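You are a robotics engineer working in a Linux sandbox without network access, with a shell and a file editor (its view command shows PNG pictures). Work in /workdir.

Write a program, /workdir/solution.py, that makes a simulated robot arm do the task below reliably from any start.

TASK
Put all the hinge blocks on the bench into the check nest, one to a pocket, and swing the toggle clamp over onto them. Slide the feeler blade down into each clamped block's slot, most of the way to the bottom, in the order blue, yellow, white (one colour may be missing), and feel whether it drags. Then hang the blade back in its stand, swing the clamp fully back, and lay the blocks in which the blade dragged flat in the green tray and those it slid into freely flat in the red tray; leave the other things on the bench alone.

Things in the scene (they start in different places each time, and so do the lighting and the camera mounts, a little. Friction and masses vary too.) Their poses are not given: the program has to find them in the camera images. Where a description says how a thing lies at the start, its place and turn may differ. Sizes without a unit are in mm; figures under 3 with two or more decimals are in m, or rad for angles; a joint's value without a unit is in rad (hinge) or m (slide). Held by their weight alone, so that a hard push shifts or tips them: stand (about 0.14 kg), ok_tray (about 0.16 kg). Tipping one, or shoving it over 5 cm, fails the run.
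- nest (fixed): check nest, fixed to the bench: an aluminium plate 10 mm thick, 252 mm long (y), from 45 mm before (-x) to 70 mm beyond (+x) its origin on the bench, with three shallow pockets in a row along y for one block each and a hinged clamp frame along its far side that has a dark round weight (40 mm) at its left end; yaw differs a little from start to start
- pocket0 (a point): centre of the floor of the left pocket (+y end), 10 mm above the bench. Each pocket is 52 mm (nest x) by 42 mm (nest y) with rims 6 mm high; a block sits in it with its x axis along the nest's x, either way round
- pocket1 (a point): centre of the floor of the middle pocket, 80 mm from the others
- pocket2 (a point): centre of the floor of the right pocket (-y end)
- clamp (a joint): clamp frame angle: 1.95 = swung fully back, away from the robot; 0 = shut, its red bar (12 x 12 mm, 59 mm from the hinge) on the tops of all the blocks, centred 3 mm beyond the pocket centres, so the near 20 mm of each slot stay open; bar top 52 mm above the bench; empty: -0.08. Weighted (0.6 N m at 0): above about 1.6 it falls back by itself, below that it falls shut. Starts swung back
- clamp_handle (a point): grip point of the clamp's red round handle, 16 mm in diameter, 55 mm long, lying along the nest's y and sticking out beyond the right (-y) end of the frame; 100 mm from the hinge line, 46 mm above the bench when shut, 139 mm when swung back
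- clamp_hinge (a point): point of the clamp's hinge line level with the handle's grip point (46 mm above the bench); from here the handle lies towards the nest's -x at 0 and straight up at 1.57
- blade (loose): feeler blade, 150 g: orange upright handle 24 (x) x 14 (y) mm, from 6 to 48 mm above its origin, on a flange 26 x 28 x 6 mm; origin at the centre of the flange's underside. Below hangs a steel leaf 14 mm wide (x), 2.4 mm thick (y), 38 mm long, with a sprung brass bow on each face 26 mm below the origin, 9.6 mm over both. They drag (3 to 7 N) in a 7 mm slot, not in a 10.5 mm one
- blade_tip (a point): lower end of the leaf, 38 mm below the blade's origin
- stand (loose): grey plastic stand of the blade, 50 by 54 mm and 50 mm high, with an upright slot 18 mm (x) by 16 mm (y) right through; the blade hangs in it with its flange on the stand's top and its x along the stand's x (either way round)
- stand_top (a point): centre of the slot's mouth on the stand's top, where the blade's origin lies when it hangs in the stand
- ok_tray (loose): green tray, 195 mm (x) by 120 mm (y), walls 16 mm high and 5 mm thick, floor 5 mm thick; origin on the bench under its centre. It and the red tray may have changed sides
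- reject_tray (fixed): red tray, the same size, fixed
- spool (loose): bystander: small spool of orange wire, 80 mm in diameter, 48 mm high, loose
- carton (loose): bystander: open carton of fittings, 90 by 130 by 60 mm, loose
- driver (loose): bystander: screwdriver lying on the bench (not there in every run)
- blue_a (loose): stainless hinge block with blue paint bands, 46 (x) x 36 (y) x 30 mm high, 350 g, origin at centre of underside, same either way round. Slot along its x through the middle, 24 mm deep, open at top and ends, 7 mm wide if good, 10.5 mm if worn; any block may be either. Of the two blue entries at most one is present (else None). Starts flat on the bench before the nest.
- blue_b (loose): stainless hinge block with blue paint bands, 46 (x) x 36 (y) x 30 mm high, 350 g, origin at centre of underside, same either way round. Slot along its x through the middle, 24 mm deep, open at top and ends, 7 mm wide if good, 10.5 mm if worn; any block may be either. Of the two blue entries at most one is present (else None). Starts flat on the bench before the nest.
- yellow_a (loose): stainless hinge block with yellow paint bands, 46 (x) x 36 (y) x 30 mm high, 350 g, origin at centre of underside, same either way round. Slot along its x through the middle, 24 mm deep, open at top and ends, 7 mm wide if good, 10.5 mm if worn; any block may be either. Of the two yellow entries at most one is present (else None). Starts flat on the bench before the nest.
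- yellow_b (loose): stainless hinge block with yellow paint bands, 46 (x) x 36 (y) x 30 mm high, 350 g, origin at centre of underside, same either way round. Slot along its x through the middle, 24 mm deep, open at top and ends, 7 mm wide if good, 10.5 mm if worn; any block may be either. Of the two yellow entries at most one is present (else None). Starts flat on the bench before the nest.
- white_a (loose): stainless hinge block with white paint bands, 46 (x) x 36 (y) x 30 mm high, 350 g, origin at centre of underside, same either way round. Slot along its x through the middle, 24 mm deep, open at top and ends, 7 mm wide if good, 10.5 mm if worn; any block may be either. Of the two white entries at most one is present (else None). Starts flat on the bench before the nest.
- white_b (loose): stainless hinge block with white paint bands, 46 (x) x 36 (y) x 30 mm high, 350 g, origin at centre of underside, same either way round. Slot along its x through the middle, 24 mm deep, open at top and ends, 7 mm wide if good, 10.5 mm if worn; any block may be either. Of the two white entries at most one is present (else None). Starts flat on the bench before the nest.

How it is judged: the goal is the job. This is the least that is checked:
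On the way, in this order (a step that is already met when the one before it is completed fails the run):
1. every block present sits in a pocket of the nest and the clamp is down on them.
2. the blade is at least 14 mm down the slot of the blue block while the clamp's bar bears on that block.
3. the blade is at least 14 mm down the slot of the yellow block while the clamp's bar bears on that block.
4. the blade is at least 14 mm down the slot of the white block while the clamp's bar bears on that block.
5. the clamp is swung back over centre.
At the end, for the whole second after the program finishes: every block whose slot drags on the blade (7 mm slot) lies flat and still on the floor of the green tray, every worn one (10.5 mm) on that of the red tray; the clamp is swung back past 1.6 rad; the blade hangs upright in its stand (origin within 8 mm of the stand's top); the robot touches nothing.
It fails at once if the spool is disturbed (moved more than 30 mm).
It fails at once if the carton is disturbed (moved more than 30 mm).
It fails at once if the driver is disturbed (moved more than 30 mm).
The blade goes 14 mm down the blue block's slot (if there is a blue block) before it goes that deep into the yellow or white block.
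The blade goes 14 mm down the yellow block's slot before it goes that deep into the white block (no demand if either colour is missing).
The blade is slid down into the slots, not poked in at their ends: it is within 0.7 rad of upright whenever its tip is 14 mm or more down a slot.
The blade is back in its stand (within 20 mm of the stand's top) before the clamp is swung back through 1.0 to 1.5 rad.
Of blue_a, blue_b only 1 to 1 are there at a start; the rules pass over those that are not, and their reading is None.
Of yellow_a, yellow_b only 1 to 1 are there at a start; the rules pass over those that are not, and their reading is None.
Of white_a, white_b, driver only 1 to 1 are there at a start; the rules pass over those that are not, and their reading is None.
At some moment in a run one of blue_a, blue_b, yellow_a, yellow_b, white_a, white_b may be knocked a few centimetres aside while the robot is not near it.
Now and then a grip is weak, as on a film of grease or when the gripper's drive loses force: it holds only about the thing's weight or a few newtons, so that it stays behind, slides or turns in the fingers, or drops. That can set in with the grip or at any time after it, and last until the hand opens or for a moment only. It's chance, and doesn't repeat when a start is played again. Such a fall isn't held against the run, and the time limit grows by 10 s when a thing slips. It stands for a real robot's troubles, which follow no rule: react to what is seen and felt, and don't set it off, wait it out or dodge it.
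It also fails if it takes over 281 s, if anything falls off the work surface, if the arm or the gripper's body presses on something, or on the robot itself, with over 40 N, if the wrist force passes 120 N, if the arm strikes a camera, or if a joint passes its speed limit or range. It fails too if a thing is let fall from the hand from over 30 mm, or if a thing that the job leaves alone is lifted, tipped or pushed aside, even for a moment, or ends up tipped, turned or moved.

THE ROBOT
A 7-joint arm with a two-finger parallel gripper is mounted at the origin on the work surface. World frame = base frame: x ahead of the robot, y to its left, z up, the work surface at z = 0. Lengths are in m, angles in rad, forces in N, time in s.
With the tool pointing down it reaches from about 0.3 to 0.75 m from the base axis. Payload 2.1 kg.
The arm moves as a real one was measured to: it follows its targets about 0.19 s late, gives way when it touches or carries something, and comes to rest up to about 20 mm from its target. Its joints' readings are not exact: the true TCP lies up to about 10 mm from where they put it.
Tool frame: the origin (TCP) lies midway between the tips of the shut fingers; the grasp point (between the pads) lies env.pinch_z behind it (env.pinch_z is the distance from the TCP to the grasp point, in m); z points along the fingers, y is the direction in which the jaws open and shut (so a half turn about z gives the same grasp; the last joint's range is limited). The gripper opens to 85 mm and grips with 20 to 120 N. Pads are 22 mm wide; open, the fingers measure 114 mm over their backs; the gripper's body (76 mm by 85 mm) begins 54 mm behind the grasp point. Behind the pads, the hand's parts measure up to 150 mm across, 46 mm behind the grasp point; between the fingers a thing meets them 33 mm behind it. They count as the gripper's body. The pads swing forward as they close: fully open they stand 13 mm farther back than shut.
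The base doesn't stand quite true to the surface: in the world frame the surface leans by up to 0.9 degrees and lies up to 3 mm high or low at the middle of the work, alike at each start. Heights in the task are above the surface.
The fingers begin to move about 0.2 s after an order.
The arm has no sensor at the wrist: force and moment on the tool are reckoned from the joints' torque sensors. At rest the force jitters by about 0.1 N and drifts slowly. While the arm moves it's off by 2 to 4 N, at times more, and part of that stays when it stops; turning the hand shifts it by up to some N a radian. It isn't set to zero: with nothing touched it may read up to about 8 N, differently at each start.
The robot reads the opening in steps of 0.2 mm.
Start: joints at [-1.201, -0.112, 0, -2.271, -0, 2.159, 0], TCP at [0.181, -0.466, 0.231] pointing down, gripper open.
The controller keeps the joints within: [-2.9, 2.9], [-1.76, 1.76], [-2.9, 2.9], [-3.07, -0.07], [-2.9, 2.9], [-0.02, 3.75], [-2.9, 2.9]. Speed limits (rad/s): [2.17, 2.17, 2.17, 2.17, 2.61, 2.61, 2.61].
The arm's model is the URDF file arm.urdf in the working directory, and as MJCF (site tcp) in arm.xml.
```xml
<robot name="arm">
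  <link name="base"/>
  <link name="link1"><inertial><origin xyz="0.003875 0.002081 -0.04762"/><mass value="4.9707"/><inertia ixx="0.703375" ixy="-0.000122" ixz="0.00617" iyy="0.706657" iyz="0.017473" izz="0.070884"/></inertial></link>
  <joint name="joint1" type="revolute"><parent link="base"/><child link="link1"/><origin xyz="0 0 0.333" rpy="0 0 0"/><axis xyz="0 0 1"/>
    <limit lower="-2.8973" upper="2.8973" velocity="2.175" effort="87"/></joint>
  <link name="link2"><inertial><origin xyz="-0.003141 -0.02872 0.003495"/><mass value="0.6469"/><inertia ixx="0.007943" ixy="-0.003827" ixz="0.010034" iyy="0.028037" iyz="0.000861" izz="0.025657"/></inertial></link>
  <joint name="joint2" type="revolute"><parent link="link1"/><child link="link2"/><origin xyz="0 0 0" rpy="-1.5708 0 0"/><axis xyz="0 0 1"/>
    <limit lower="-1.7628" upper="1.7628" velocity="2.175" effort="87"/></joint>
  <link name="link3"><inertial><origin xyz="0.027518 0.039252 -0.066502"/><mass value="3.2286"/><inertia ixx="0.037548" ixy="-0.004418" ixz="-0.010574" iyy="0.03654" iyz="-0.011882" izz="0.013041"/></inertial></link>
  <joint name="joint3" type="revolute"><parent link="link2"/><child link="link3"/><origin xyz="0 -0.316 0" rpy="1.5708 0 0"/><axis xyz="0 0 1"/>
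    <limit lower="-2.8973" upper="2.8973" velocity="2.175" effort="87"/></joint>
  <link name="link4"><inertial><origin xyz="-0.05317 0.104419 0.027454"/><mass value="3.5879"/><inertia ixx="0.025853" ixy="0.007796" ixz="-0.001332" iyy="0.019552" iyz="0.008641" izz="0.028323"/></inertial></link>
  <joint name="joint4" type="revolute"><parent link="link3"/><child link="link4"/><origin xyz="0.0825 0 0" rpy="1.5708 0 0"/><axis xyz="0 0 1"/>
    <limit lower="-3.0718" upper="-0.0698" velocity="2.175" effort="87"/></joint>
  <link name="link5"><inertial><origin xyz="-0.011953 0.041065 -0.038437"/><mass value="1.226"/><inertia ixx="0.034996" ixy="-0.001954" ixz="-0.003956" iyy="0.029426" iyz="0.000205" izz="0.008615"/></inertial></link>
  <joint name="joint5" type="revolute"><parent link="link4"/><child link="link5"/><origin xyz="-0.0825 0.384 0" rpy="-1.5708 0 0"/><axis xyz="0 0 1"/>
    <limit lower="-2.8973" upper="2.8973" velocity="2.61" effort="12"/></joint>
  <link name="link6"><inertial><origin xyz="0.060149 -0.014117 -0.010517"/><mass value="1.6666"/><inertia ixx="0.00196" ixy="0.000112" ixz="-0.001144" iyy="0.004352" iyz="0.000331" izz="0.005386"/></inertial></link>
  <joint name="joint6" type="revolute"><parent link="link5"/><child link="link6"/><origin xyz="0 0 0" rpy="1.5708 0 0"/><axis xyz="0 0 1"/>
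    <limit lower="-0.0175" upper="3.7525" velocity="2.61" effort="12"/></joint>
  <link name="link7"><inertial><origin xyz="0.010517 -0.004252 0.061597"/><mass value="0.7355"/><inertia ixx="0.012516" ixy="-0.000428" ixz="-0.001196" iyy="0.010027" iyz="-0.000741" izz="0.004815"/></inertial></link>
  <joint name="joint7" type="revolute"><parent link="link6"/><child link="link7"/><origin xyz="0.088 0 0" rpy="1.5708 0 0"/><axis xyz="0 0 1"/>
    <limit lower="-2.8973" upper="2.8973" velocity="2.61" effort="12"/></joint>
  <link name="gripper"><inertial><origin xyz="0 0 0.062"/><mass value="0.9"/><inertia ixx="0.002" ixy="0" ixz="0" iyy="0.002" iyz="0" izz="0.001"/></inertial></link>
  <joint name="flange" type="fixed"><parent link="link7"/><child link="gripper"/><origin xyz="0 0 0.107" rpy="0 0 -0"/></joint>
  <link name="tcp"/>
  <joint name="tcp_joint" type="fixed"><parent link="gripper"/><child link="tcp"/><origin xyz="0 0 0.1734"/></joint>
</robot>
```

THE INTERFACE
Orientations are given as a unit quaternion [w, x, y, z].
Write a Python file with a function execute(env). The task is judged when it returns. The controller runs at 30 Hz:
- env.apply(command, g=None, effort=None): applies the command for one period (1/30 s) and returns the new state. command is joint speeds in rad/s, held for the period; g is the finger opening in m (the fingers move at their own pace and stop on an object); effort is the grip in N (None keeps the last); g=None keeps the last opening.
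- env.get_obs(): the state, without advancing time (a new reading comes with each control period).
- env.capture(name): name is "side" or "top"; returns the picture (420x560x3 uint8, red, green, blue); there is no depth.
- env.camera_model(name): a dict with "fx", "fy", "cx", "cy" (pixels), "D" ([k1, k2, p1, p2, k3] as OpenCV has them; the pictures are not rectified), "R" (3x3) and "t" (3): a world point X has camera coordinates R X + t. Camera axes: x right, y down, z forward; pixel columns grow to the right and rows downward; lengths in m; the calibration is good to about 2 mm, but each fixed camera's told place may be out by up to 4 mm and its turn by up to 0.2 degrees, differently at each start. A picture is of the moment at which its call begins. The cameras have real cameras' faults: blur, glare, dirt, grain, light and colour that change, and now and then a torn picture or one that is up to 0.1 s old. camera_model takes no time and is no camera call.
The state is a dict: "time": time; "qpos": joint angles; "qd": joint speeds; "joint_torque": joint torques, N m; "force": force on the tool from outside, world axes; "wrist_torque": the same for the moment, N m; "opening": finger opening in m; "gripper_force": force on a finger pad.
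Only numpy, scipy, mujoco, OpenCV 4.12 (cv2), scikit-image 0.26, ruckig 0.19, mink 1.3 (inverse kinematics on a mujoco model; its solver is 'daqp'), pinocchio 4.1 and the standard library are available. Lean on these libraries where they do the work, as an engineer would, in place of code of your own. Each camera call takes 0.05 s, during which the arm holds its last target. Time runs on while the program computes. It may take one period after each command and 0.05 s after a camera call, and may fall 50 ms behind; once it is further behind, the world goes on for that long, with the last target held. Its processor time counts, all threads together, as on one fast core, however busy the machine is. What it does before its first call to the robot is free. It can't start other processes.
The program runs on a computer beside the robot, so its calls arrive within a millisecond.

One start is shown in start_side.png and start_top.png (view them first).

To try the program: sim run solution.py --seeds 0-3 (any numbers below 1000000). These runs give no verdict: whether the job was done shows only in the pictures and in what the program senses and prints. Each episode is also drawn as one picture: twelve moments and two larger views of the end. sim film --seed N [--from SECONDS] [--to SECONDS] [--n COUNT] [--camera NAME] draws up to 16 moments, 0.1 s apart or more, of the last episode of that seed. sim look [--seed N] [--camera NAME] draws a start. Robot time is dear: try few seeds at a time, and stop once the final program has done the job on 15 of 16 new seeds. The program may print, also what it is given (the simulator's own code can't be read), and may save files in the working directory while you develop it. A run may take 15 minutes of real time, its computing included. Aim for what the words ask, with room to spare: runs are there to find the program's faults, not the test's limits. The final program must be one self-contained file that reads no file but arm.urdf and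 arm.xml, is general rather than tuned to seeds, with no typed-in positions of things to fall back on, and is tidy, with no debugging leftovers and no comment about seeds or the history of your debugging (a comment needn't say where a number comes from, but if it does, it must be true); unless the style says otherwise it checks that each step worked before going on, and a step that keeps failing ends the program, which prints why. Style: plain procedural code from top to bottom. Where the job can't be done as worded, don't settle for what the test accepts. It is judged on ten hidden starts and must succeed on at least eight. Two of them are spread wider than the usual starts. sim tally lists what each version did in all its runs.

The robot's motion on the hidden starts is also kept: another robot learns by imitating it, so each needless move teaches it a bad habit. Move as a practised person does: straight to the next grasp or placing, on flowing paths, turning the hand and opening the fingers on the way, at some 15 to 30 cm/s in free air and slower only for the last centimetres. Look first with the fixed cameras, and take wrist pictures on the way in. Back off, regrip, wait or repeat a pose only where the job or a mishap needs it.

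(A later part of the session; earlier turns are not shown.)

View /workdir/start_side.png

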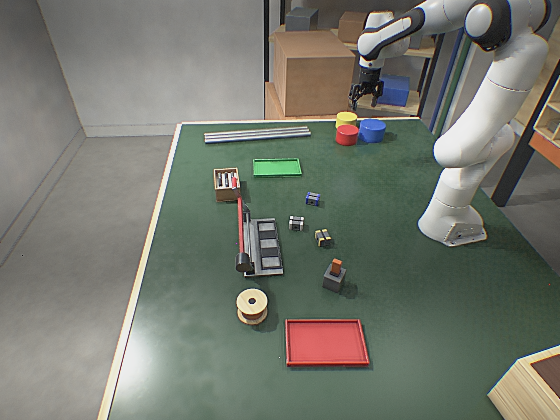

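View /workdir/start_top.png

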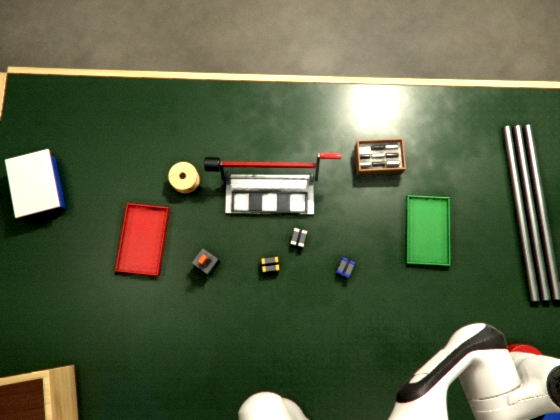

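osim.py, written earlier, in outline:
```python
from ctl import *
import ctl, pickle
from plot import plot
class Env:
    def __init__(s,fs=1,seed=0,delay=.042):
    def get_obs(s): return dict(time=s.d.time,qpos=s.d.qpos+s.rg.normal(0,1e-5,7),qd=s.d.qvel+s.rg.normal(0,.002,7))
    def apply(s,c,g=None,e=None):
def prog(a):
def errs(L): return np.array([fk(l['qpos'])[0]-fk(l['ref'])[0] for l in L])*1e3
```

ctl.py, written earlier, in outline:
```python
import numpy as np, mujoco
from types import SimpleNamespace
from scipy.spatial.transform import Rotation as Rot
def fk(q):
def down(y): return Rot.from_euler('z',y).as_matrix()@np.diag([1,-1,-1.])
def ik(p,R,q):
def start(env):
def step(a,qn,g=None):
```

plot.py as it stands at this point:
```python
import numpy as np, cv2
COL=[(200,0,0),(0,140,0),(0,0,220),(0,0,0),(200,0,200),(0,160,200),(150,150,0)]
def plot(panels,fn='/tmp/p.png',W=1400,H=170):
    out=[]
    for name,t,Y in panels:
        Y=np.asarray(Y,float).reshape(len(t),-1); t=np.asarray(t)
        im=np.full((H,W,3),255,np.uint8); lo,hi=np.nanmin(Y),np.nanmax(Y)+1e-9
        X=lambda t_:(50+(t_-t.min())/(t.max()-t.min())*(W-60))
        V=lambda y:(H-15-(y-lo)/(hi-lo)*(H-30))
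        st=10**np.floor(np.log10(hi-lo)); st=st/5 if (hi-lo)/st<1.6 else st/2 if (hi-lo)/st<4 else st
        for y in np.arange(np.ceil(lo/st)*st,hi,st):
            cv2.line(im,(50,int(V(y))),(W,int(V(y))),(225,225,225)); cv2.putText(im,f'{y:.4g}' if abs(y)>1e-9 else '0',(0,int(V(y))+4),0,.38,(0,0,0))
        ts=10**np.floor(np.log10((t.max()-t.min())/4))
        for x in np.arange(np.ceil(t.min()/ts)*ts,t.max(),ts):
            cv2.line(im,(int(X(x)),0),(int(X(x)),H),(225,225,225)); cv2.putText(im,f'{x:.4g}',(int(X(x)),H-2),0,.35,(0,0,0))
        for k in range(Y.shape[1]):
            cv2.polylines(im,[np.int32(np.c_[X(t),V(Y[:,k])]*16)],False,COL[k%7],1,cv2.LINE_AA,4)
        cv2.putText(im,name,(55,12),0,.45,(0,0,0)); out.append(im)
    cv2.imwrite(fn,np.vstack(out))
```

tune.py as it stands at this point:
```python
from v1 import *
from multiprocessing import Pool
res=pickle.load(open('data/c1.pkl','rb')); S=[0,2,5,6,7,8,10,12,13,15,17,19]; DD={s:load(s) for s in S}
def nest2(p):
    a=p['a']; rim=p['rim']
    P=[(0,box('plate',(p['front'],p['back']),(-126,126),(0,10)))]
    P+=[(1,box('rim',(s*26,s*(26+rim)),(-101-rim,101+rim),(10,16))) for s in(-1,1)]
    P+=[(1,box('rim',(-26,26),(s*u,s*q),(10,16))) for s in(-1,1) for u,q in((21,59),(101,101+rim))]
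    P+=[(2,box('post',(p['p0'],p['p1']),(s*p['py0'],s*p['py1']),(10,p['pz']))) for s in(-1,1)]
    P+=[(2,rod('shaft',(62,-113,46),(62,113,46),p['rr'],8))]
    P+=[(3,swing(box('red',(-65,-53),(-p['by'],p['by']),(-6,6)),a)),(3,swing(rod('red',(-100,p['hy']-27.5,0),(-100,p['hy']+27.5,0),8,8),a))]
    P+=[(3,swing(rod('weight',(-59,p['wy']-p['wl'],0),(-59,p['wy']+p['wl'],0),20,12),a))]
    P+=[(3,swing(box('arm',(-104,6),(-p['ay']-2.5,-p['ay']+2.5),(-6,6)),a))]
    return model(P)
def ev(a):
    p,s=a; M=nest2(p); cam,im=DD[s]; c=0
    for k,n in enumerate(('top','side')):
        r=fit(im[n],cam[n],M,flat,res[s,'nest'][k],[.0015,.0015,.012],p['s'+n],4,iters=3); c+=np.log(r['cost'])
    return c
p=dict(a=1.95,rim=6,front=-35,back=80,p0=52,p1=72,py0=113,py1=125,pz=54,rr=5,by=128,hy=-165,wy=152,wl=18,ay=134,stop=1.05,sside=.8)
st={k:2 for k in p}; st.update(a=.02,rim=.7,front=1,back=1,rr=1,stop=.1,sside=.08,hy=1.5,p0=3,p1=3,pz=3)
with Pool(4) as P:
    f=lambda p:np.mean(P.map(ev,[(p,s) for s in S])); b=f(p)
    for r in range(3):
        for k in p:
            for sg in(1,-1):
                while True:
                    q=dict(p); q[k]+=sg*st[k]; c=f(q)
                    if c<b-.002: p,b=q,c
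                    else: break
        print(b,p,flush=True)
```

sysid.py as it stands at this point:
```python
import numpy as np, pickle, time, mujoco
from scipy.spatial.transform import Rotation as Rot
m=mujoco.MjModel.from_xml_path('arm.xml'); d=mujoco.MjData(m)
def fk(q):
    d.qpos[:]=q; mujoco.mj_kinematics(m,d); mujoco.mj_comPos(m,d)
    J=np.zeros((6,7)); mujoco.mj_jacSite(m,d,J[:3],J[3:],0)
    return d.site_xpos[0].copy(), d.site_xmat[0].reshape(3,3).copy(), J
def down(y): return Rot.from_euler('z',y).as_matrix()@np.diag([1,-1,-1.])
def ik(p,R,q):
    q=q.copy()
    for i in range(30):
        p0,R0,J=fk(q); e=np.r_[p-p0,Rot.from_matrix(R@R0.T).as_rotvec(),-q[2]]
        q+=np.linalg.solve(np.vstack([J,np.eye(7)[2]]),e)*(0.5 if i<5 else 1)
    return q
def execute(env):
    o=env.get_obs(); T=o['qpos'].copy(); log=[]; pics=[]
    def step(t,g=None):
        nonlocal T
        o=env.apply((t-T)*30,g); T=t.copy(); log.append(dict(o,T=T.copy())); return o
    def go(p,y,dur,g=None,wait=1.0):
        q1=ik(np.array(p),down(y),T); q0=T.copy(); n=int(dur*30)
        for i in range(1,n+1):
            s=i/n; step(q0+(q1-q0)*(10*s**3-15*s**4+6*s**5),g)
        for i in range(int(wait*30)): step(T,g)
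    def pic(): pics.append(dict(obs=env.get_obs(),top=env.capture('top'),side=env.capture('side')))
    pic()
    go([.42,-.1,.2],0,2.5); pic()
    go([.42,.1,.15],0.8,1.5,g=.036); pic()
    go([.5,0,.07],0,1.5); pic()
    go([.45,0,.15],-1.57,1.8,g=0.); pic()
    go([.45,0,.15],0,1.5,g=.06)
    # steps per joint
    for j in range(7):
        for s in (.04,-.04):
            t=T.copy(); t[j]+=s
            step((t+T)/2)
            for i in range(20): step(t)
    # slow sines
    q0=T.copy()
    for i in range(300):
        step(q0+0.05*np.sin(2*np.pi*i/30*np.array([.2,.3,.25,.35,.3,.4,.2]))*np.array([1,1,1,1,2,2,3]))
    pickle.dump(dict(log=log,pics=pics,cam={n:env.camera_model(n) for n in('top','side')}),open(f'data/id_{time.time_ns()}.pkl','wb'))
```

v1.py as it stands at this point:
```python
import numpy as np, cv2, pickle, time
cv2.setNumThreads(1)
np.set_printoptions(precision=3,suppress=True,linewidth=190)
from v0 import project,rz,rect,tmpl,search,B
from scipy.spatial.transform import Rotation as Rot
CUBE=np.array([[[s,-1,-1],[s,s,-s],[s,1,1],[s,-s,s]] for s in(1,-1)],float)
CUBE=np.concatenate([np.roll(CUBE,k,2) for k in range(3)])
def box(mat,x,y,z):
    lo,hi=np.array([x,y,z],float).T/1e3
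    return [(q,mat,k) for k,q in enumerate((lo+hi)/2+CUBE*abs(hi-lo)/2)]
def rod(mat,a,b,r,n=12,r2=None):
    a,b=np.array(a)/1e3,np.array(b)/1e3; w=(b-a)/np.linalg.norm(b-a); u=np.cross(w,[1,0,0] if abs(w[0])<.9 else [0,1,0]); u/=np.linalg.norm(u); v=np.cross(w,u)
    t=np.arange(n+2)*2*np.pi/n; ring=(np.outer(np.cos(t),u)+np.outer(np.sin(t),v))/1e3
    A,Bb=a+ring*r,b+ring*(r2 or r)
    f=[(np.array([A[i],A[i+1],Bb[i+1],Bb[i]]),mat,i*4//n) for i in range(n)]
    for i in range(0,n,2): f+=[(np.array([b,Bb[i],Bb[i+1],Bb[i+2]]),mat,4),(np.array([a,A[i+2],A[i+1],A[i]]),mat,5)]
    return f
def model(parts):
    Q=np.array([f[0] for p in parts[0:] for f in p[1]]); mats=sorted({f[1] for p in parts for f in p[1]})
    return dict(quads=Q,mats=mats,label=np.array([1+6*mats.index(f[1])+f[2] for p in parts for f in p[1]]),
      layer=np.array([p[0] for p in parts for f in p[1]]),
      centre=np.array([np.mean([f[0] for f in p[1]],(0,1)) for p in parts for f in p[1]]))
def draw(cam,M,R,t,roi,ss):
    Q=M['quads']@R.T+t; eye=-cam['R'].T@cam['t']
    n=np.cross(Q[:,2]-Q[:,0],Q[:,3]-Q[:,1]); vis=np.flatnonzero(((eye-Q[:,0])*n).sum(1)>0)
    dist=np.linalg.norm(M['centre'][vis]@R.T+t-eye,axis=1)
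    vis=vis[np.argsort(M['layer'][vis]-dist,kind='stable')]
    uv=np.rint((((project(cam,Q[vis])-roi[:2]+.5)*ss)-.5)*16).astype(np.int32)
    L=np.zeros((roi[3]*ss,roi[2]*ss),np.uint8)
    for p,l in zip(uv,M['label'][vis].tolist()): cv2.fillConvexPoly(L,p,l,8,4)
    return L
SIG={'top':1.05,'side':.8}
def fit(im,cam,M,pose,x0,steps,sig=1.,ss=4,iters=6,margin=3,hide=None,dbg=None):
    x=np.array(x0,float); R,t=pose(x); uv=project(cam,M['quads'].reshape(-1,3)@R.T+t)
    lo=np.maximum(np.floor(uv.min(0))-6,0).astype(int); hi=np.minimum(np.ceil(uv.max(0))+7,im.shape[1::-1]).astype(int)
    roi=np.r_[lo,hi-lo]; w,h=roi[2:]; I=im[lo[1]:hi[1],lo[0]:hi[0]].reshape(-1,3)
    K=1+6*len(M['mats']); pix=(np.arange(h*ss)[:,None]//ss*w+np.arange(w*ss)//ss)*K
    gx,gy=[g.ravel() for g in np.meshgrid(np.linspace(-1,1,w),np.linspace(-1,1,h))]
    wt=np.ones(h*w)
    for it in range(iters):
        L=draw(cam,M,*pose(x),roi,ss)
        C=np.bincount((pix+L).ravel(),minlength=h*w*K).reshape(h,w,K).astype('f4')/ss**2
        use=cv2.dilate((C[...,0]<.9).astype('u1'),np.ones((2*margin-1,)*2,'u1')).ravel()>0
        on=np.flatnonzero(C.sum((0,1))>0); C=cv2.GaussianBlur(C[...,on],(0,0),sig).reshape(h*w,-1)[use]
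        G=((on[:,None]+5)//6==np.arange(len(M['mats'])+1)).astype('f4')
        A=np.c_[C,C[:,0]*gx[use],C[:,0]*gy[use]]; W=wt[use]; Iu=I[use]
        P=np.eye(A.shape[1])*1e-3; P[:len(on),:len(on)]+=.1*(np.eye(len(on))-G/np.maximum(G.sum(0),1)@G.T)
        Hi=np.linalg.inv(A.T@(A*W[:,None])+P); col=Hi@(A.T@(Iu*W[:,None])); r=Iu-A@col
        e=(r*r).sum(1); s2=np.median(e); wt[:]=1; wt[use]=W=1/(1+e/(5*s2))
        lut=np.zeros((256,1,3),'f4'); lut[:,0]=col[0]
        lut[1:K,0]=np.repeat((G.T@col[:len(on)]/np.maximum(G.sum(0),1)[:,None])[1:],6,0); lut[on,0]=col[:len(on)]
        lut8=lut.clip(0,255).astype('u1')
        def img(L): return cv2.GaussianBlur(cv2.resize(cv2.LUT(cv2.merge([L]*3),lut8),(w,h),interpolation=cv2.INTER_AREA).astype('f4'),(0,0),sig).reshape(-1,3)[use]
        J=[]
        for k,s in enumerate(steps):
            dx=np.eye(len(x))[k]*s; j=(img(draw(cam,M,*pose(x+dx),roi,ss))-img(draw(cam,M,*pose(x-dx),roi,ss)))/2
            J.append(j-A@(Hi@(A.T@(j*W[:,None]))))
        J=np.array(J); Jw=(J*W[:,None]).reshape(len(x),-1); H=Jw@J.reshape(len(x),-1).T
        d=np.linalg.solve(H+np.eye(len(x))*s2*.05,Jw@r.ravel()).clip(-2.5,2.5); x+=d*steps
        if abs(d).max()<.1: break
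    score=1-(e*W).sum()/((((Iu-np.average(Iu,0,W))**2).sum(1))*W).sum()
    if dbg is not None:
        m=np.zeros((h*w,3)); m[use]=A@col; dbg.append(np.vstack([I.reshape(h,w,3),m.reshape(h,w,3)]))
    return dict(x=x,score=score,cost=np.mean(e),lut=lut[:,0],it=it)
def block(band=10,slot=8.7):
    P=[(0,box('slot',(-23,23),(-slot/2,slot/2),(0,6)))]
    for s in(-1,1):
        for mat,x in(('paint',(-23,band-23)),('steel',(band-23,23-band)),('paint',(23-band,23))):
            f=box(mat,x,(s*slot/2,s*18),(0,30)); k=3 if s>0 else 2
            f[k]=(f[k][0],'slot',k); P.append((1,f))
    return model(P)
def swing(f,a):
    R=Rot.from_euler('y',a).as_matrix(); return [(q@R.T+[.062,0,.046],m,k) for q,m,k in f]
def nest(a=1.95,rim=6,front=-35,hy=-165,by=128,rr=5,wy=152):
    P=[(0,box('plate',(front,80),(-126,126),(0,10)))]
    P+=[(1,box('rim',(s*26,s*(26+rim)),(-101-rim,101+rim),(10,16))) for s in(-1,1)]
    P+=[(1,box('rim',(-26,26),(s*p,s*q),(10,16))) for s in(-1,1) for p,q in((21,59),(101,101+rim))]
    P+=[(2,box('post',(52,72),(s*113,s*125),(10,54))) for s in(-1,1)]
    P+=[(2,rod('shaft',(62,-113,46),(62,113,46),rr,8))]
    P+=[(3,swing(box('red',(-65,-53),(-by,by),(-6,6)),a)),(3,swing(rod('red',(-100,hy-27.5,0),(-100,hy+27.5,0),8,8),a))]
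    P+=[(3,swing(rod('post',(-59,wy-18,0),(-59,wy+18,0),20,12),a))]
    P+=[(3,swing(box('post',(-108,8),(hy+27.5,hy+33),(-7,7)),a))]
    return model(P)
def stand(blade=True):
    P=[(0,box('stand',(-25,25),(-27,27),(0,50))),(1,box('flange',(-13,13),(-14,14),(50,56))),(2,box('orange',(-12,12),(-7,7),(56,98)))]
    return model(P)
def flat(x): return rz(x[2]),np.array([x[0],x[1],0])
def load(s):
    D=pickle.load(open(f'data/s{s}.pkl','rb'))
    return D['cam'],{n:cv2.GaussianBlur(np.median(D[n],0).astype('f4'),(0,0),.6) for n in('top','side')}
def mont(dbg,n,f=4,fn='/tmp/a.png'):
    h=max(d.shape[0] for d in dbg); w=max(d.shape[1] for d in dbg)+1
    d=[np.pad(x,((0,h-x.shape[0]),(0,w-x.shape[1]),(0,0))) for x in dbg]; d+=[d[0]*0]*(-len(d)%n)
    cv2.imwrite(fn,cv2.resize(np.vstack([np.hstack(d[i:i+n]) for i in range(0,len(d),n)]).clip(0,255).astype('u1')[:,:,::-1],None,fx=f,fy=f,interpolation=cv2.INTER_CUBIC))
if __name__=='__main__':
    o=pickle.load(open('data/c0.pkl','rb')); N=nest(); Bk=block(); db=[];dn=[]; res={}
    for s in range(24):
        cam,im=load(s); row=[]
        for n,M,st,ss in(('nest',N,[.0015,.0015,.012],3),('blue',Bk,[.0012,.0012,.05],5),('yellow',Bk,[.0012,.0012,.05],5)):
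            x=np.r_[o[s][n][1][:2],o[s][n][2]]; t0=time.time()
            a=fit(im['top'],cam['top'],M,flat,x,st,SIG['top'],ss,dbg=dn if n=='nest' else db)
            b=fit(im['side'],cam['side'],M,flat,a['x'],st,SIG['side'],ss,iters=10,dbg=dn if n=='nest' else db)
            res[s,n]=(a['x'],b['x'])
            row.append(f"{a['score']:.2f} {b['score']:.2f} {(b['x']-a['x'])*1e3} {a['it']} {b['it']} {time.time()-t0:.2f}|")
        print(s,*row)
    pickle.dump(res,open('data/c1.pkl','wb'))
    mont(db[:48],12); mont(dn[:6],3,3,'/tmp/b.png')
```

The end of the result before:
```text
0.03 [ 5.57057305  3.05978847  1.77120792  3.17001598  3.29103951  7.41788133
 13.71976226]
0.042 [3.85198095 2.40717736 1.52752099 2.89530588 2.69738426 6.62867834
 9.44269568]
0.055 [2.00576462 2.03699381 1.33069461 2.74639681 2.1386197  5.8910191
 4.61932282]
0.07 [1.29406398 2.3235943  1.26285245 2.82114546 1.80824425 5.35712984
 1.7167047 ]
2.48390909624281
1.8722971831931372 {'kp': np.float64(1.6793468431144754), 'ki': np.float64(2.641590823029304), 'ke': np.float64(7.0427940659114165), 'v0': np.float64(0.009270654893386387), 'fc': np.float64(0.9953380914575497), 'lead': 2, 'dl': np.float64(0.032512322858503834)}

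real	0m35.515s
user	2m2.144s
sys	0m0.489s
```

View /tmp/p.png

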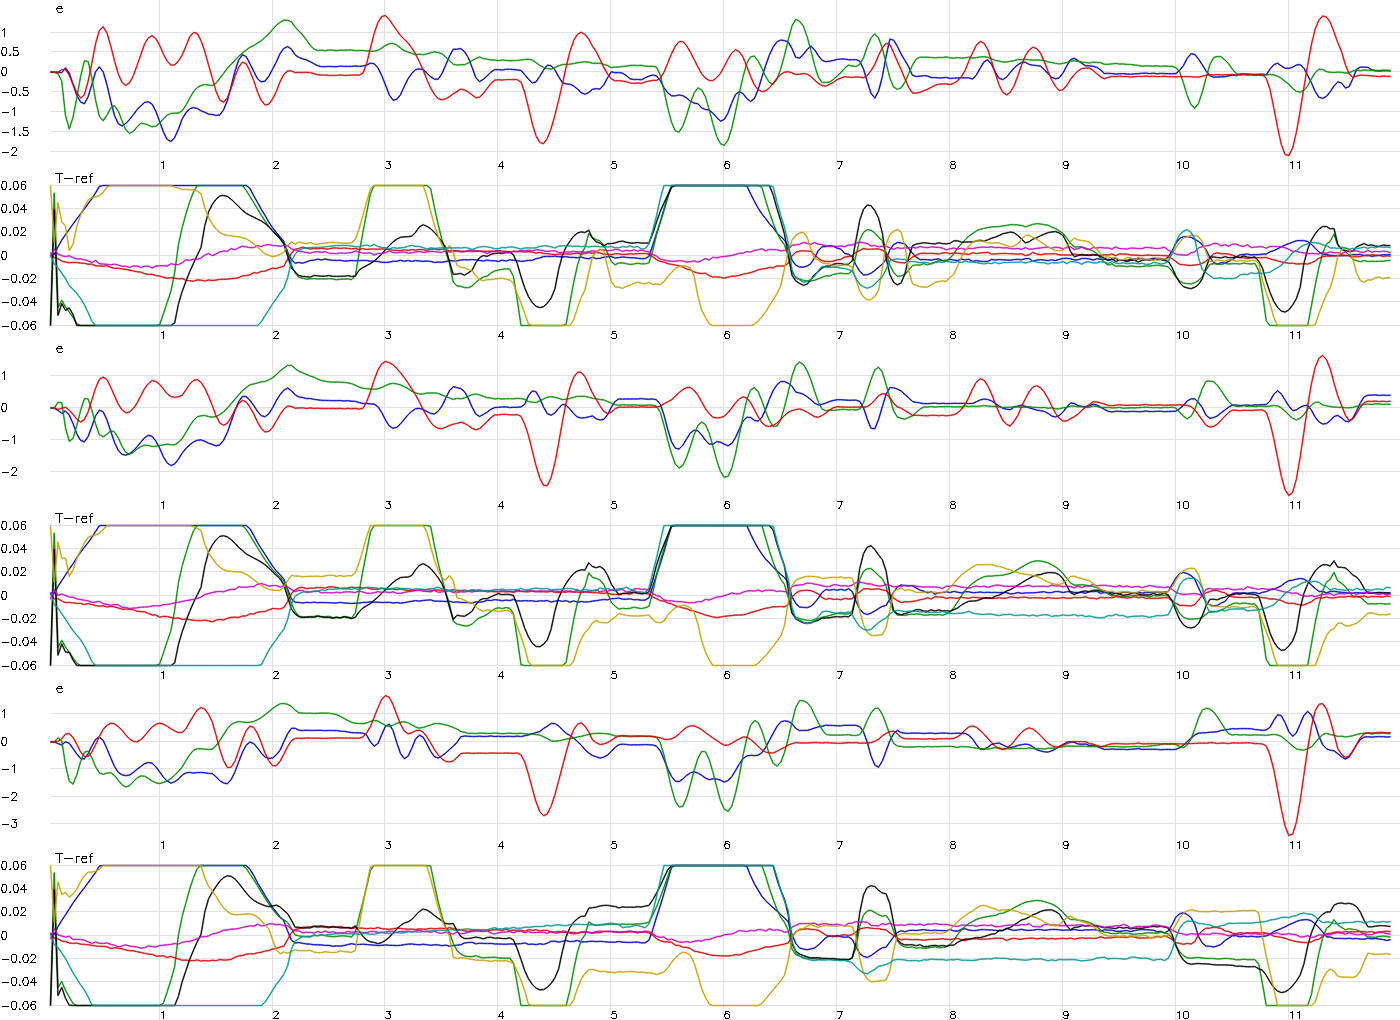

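```bash
cd /workdir; export OMP_NUM_THREADS=1 OPENBLAS_NUM_THREADS=1; sed -i 's/^PAR=.*/PAR=dict(kp=1.2,ki=2.6,ke=7.,v0=.01,fc=.95,lead=2,dl=.04)/' ctl.py
for s in 0 2 5; do (cat ctl.py; python3 -c "
import pickle
x=pickle.load(open('data/c1.pkl','rb'))[$s,'nest'][0]; print('NEST=',x.tolist())"; cat <<'E'
import pickle,time
def execute(env):
    a=start(env); pics=[]; touches=[]
    def pic(tag): pics.append(dict(tag=tag,obs=env.get_obs(),top=env.capture('top'),side=env.capture('side')))
    def touch(p,y,z):
        go(a,[*p,z+.02],y,.8,wait=.2); f0=np.mean([l['force'][2] for l in a.log[-5:]])
        for i in range(70):
            step(a,ik(np.r_[p,z+.02-.0005*i],down(y),a.refs[-1]))
            if a.obs['force'][2]-f0>6: break
        touches.append((a.obs,z)); print(fk(a.obs['qpos'])[0].round(4),z); pic('touch'); go(a,[*p,.11],y,.8,wait=0)
    pic('bg'); c,s=np.cos(NEST[2]),np.sin(NEST[2]); N=lambda y:np.array(NEST[:2])+y*np.array([-s,c])
    go(a,[.34,-.2,.11],0,2,g=0.); pic('a'); touch([.34,-.2],0,0)
    go(a,[.33,.08,.11],.7,1.5); pic('a'); touch([.33,.08],.7,0)
    go(a,[*N(.04),.11],NEST[2],1.5); pic('a'); touch(N(.04),NEST[2],.016)
    go(a,[*N(-.08),.04],NEST[2],1.3,g=.036); pic('a')
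    go(a,[*N(-.08),.11],NEST[2],.7,wait=0)
    go(a,[.47,-.25,.11],-1,1.5,g=.06); pic('a')
    go(a,[.45,0,.11],1.4,2,g=.06); pic('a')
    go(a,[.45,.25,.13],-.5,2,g=.014); pic('a')
    pickle.dump(dict(log=a.log,pics=pics,touch=touches,cam={n:env.camera_model(n) for n in('top','side')}),open(f'data/id_{time.time_ns()}.pkl','wb'))
E
) > exp1.py; sim run exp1.py --seeds $s; mv data/id_*.pkl data/h$s.pkl; done
python3 -c "
from osim import *
pan=[]
for s in(0,2,5):
    L=pickle.load(open(f'data/h{s}.pkl','rb'))['log']; t=[l['time'] for l in L]
    pan+=[('e',t,errs(L).clip(-5,5)),('F',t,[l['force'] for l in L]),('I',t,[l['integ'] for l in L])]
plot(pan,H=150)"
```

View /tmp/p.png

```text
seed 0: ran (27.93 s)
  peaks (forces smoothed over 0.04 s; joint_speed as a share of its limit): {'wrist_N': 12.84, 'joint_speed': 0.8}
  printed:
    [ 0.3399 -0.1997  0.0013] 0
    [0.3296 0.0802 0.0015] 0
    [ 0.5772 -0.0074  0.0164] 0.016
seed 0 drawn, picture: /workdir/pics/film_28_0.png
1 run
seed 2: ran (27.97 s)
  peaks (forces smoothed over 0.04 s; joint_speed as a share of its limit): {'wrist_N': 12.75, 'joint_speed': 0.8}
  printed:
    [ 0.3399 -0.1997  0.0013] 0
    [0.3298 0.0802 0.0016] 0
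    [0.6253 0.0419 0.0163] 0.016
seed 2 drawn, picture: /workdir/pics/film_29_2.png
1 run
seed 5: ran (27.97 s)
  peaks (forces smoothed over 0.04 s; joint_speed as a share of its limit): {'wrist_N': 12.65, 'joint_speed': 0.8}
  printed:
    [ 0.3399 -0.1998  0.0013] 0
    [0.3298 0.0802 0.0016] 0
    [0.5828 0.1685 0.0165] 0.016
seed 5 drawn, picture: /workdir/pics/film_30_5.png
1 run
```

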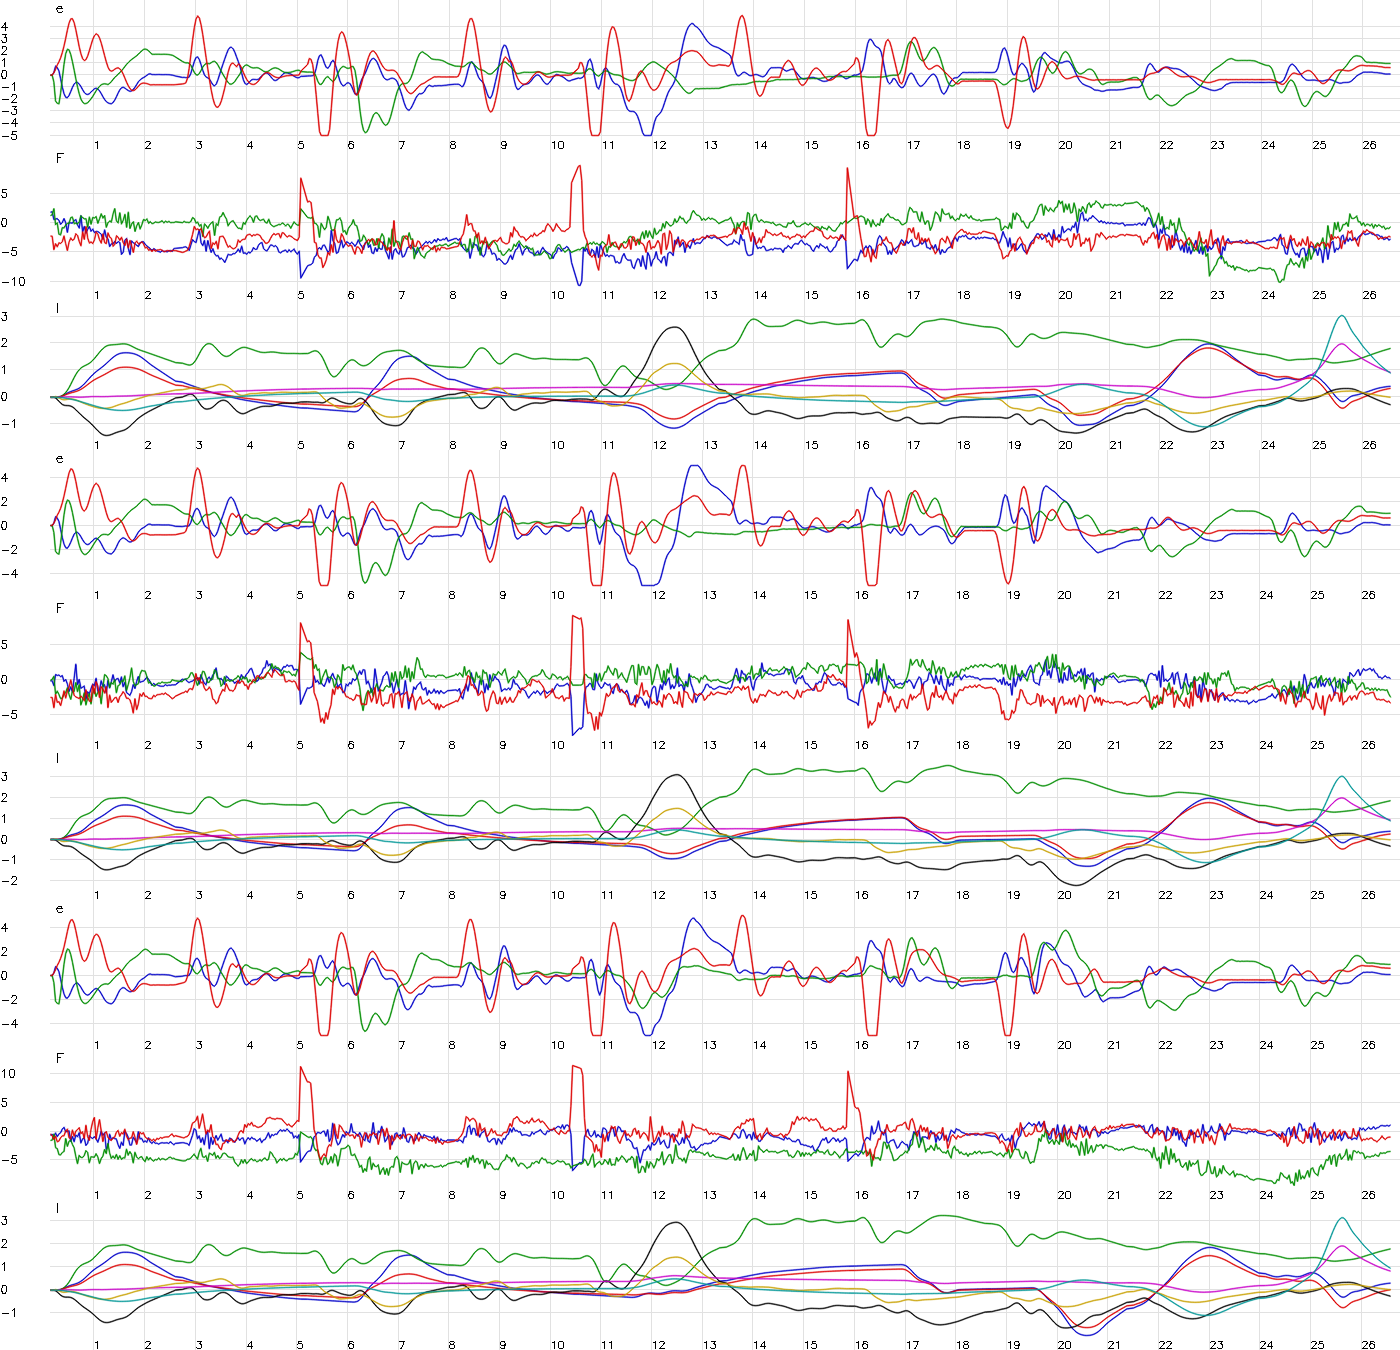

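```bash
cd /workdir; export OMP_NUM_THREADS=1 OPENBLAS_NUM_THREADS=1; cat > fitdyn.py <<'E'
import pickle,numpy as np,mujoco,sys
from ctl import *
from scipy.optimize import least_squares
from plot import plot
m,d=MODEL,DATA
np.set_printoptions(precision=3,suppress=True,linewidth=170)
R_=[]
for f in ('id0','h0','h5'):
    L=pickle.load(open(f'data/{f}.pkl','rb'))['log']; g=lambda k:np.array([l[k] for l in L])
    t=g('time');q=g('qpos');T=g('T');F=g('force')
    v=np.gradient(q,axis=0)*30; a=np.zeros_like(q); a[1:-1]=np.diff(q,2,0)*900
    for i in range(8,len(t)-3):
        if abs(t[i+2]-t[i-6]-8/30)>.005 or F[i-3:i+3,2].max()>4.5: continue
        p,R,J=fk(q[i]); d.qvel[:]=0; mujoco.mj_forward(m,d); gg=d.qfrc_bias.copy(); d.qvel[:]=v[i]; mujoco.mj_forward(m,d)
        r=np.zeros(7); mujoco.mj_mulM(m,d,r,a[i])
        ok=((v[i-1:i+2]>.015).all(0)|(v[i-1:i+2]<-.015).all(0))
        R_.append((q[i],T[i-5:i+1][::-1],v[i],a[i],J,r,d.qfrc_bias-gg,gg,ok,R,t[i]))
q,T,v,a,J,Ma,C,G,ok,R,t=[np.array(x) for x in zip(*R_)]
def res(x,full=False):
    w=np.r_[x[:5],1-x[:5].sum()]; off=x[5:12]; kq=x[12:19]; dq=x[19:26]; fr=x[26:33]; kx=np.repeat(x[33:35],3); dx=np.repeat(x[35:37],3)
    e=np.einsum('k,nkj->nj',w,T)+off-q
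    W=kx*np.einsum('nij,nj->ni',J,e)-dx*np.einsum('nij,nj->ni',J,v); W[:,2]-=x[37]
    tau=kq*e+np.einsum('nij,ni->nj',J,W)-dq*v-(fr+x[53:60]*abs(G))*np.sign(v)-Ma-x[38]*C+x[39:46]-x[46:53]*a
    if full: return tau*ok
    return np.r_[tau[ok],(kq-KQ)*.1,x[39:46]*.5,off*10,x[46:60]*1]
x0=np.r_[0,.3,.4,.3,0,np.zeros(7),KQ,DQ,FRICTION,400,15,37,2,0,1,np.zeros(21)]
r=least_squares(res,x0,loss='soft_l1',f_scale=.1,x_scale='jac'); x=r.x
print(np.std(r.fun),np.median(abs(r.fun)))
for n,s in dict(w=(0,5),off=(5,12),kq=(12,19),dq=(19,26),fr=(26,33),kxdx=(33,37),mC=(37,39),bias=(39,46),arm=(46,53),frload=(53,60)).items(): print(n,x[s[0]:s[1]]*(1e3 if n=='off' else 1))
E=res(x,True); plot([(str(j),np.arange(len(t)),E[:,j].clip(-.5,.5)) for j in range(7)],H=120)
E
python3 fitdyn.py
python3 -c "
from v1 import *
from ctl import fk
D=pickle.load(open('data/h2.pkl','rb')); A=[];Bb=[]
for p in D['pics']:
    P,R,_=fk(p['obs']['qpos'])
    for n in('top','side'):
        u=np.rint(project(D['cam'][n],P-R[:,2]*.36)).astype(int)+40
        A.append(np.pad(p[n],((40,140),(40,140),(0,0)))[u[1]-30:u[1]+30,u[0]-30:u[0]+30])
mont(A,8,3,'/tmp/b.png')
"
```

View /tmp/p.png

View /tmp/b.png

```text
0.22754430219202823 0.05192525619611787
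w [-0.035  2.375  0.526 -0.68   0.265]
off [-65.112 -32.473  39.753 -24.816  24.186  21.885  -1.796]
kq [ 1.29  -3.082  7.881 -4.971  2.976  8.555 -0.292]
dq [ 0.168 -1.241  1.197 -1.882  0.988  2.93  -0.092]
fr [ 0.084 -0.072  0.115  0.241  0.082 -0.007 -0.001]
kxdx [67.648  0.312 22.915  0.099]
mC [0.753 0.185]
bias [ 0.375 -0.2   -0.044 -0.045 -0.013 -0.183 -0.014]
arm [-0.8   -1.062 -0.445 -0.413  0.012  0.217 -0.033]
frload [-0.     0.001  0.036 -0.012  0.021  0.084 -0.003]
```

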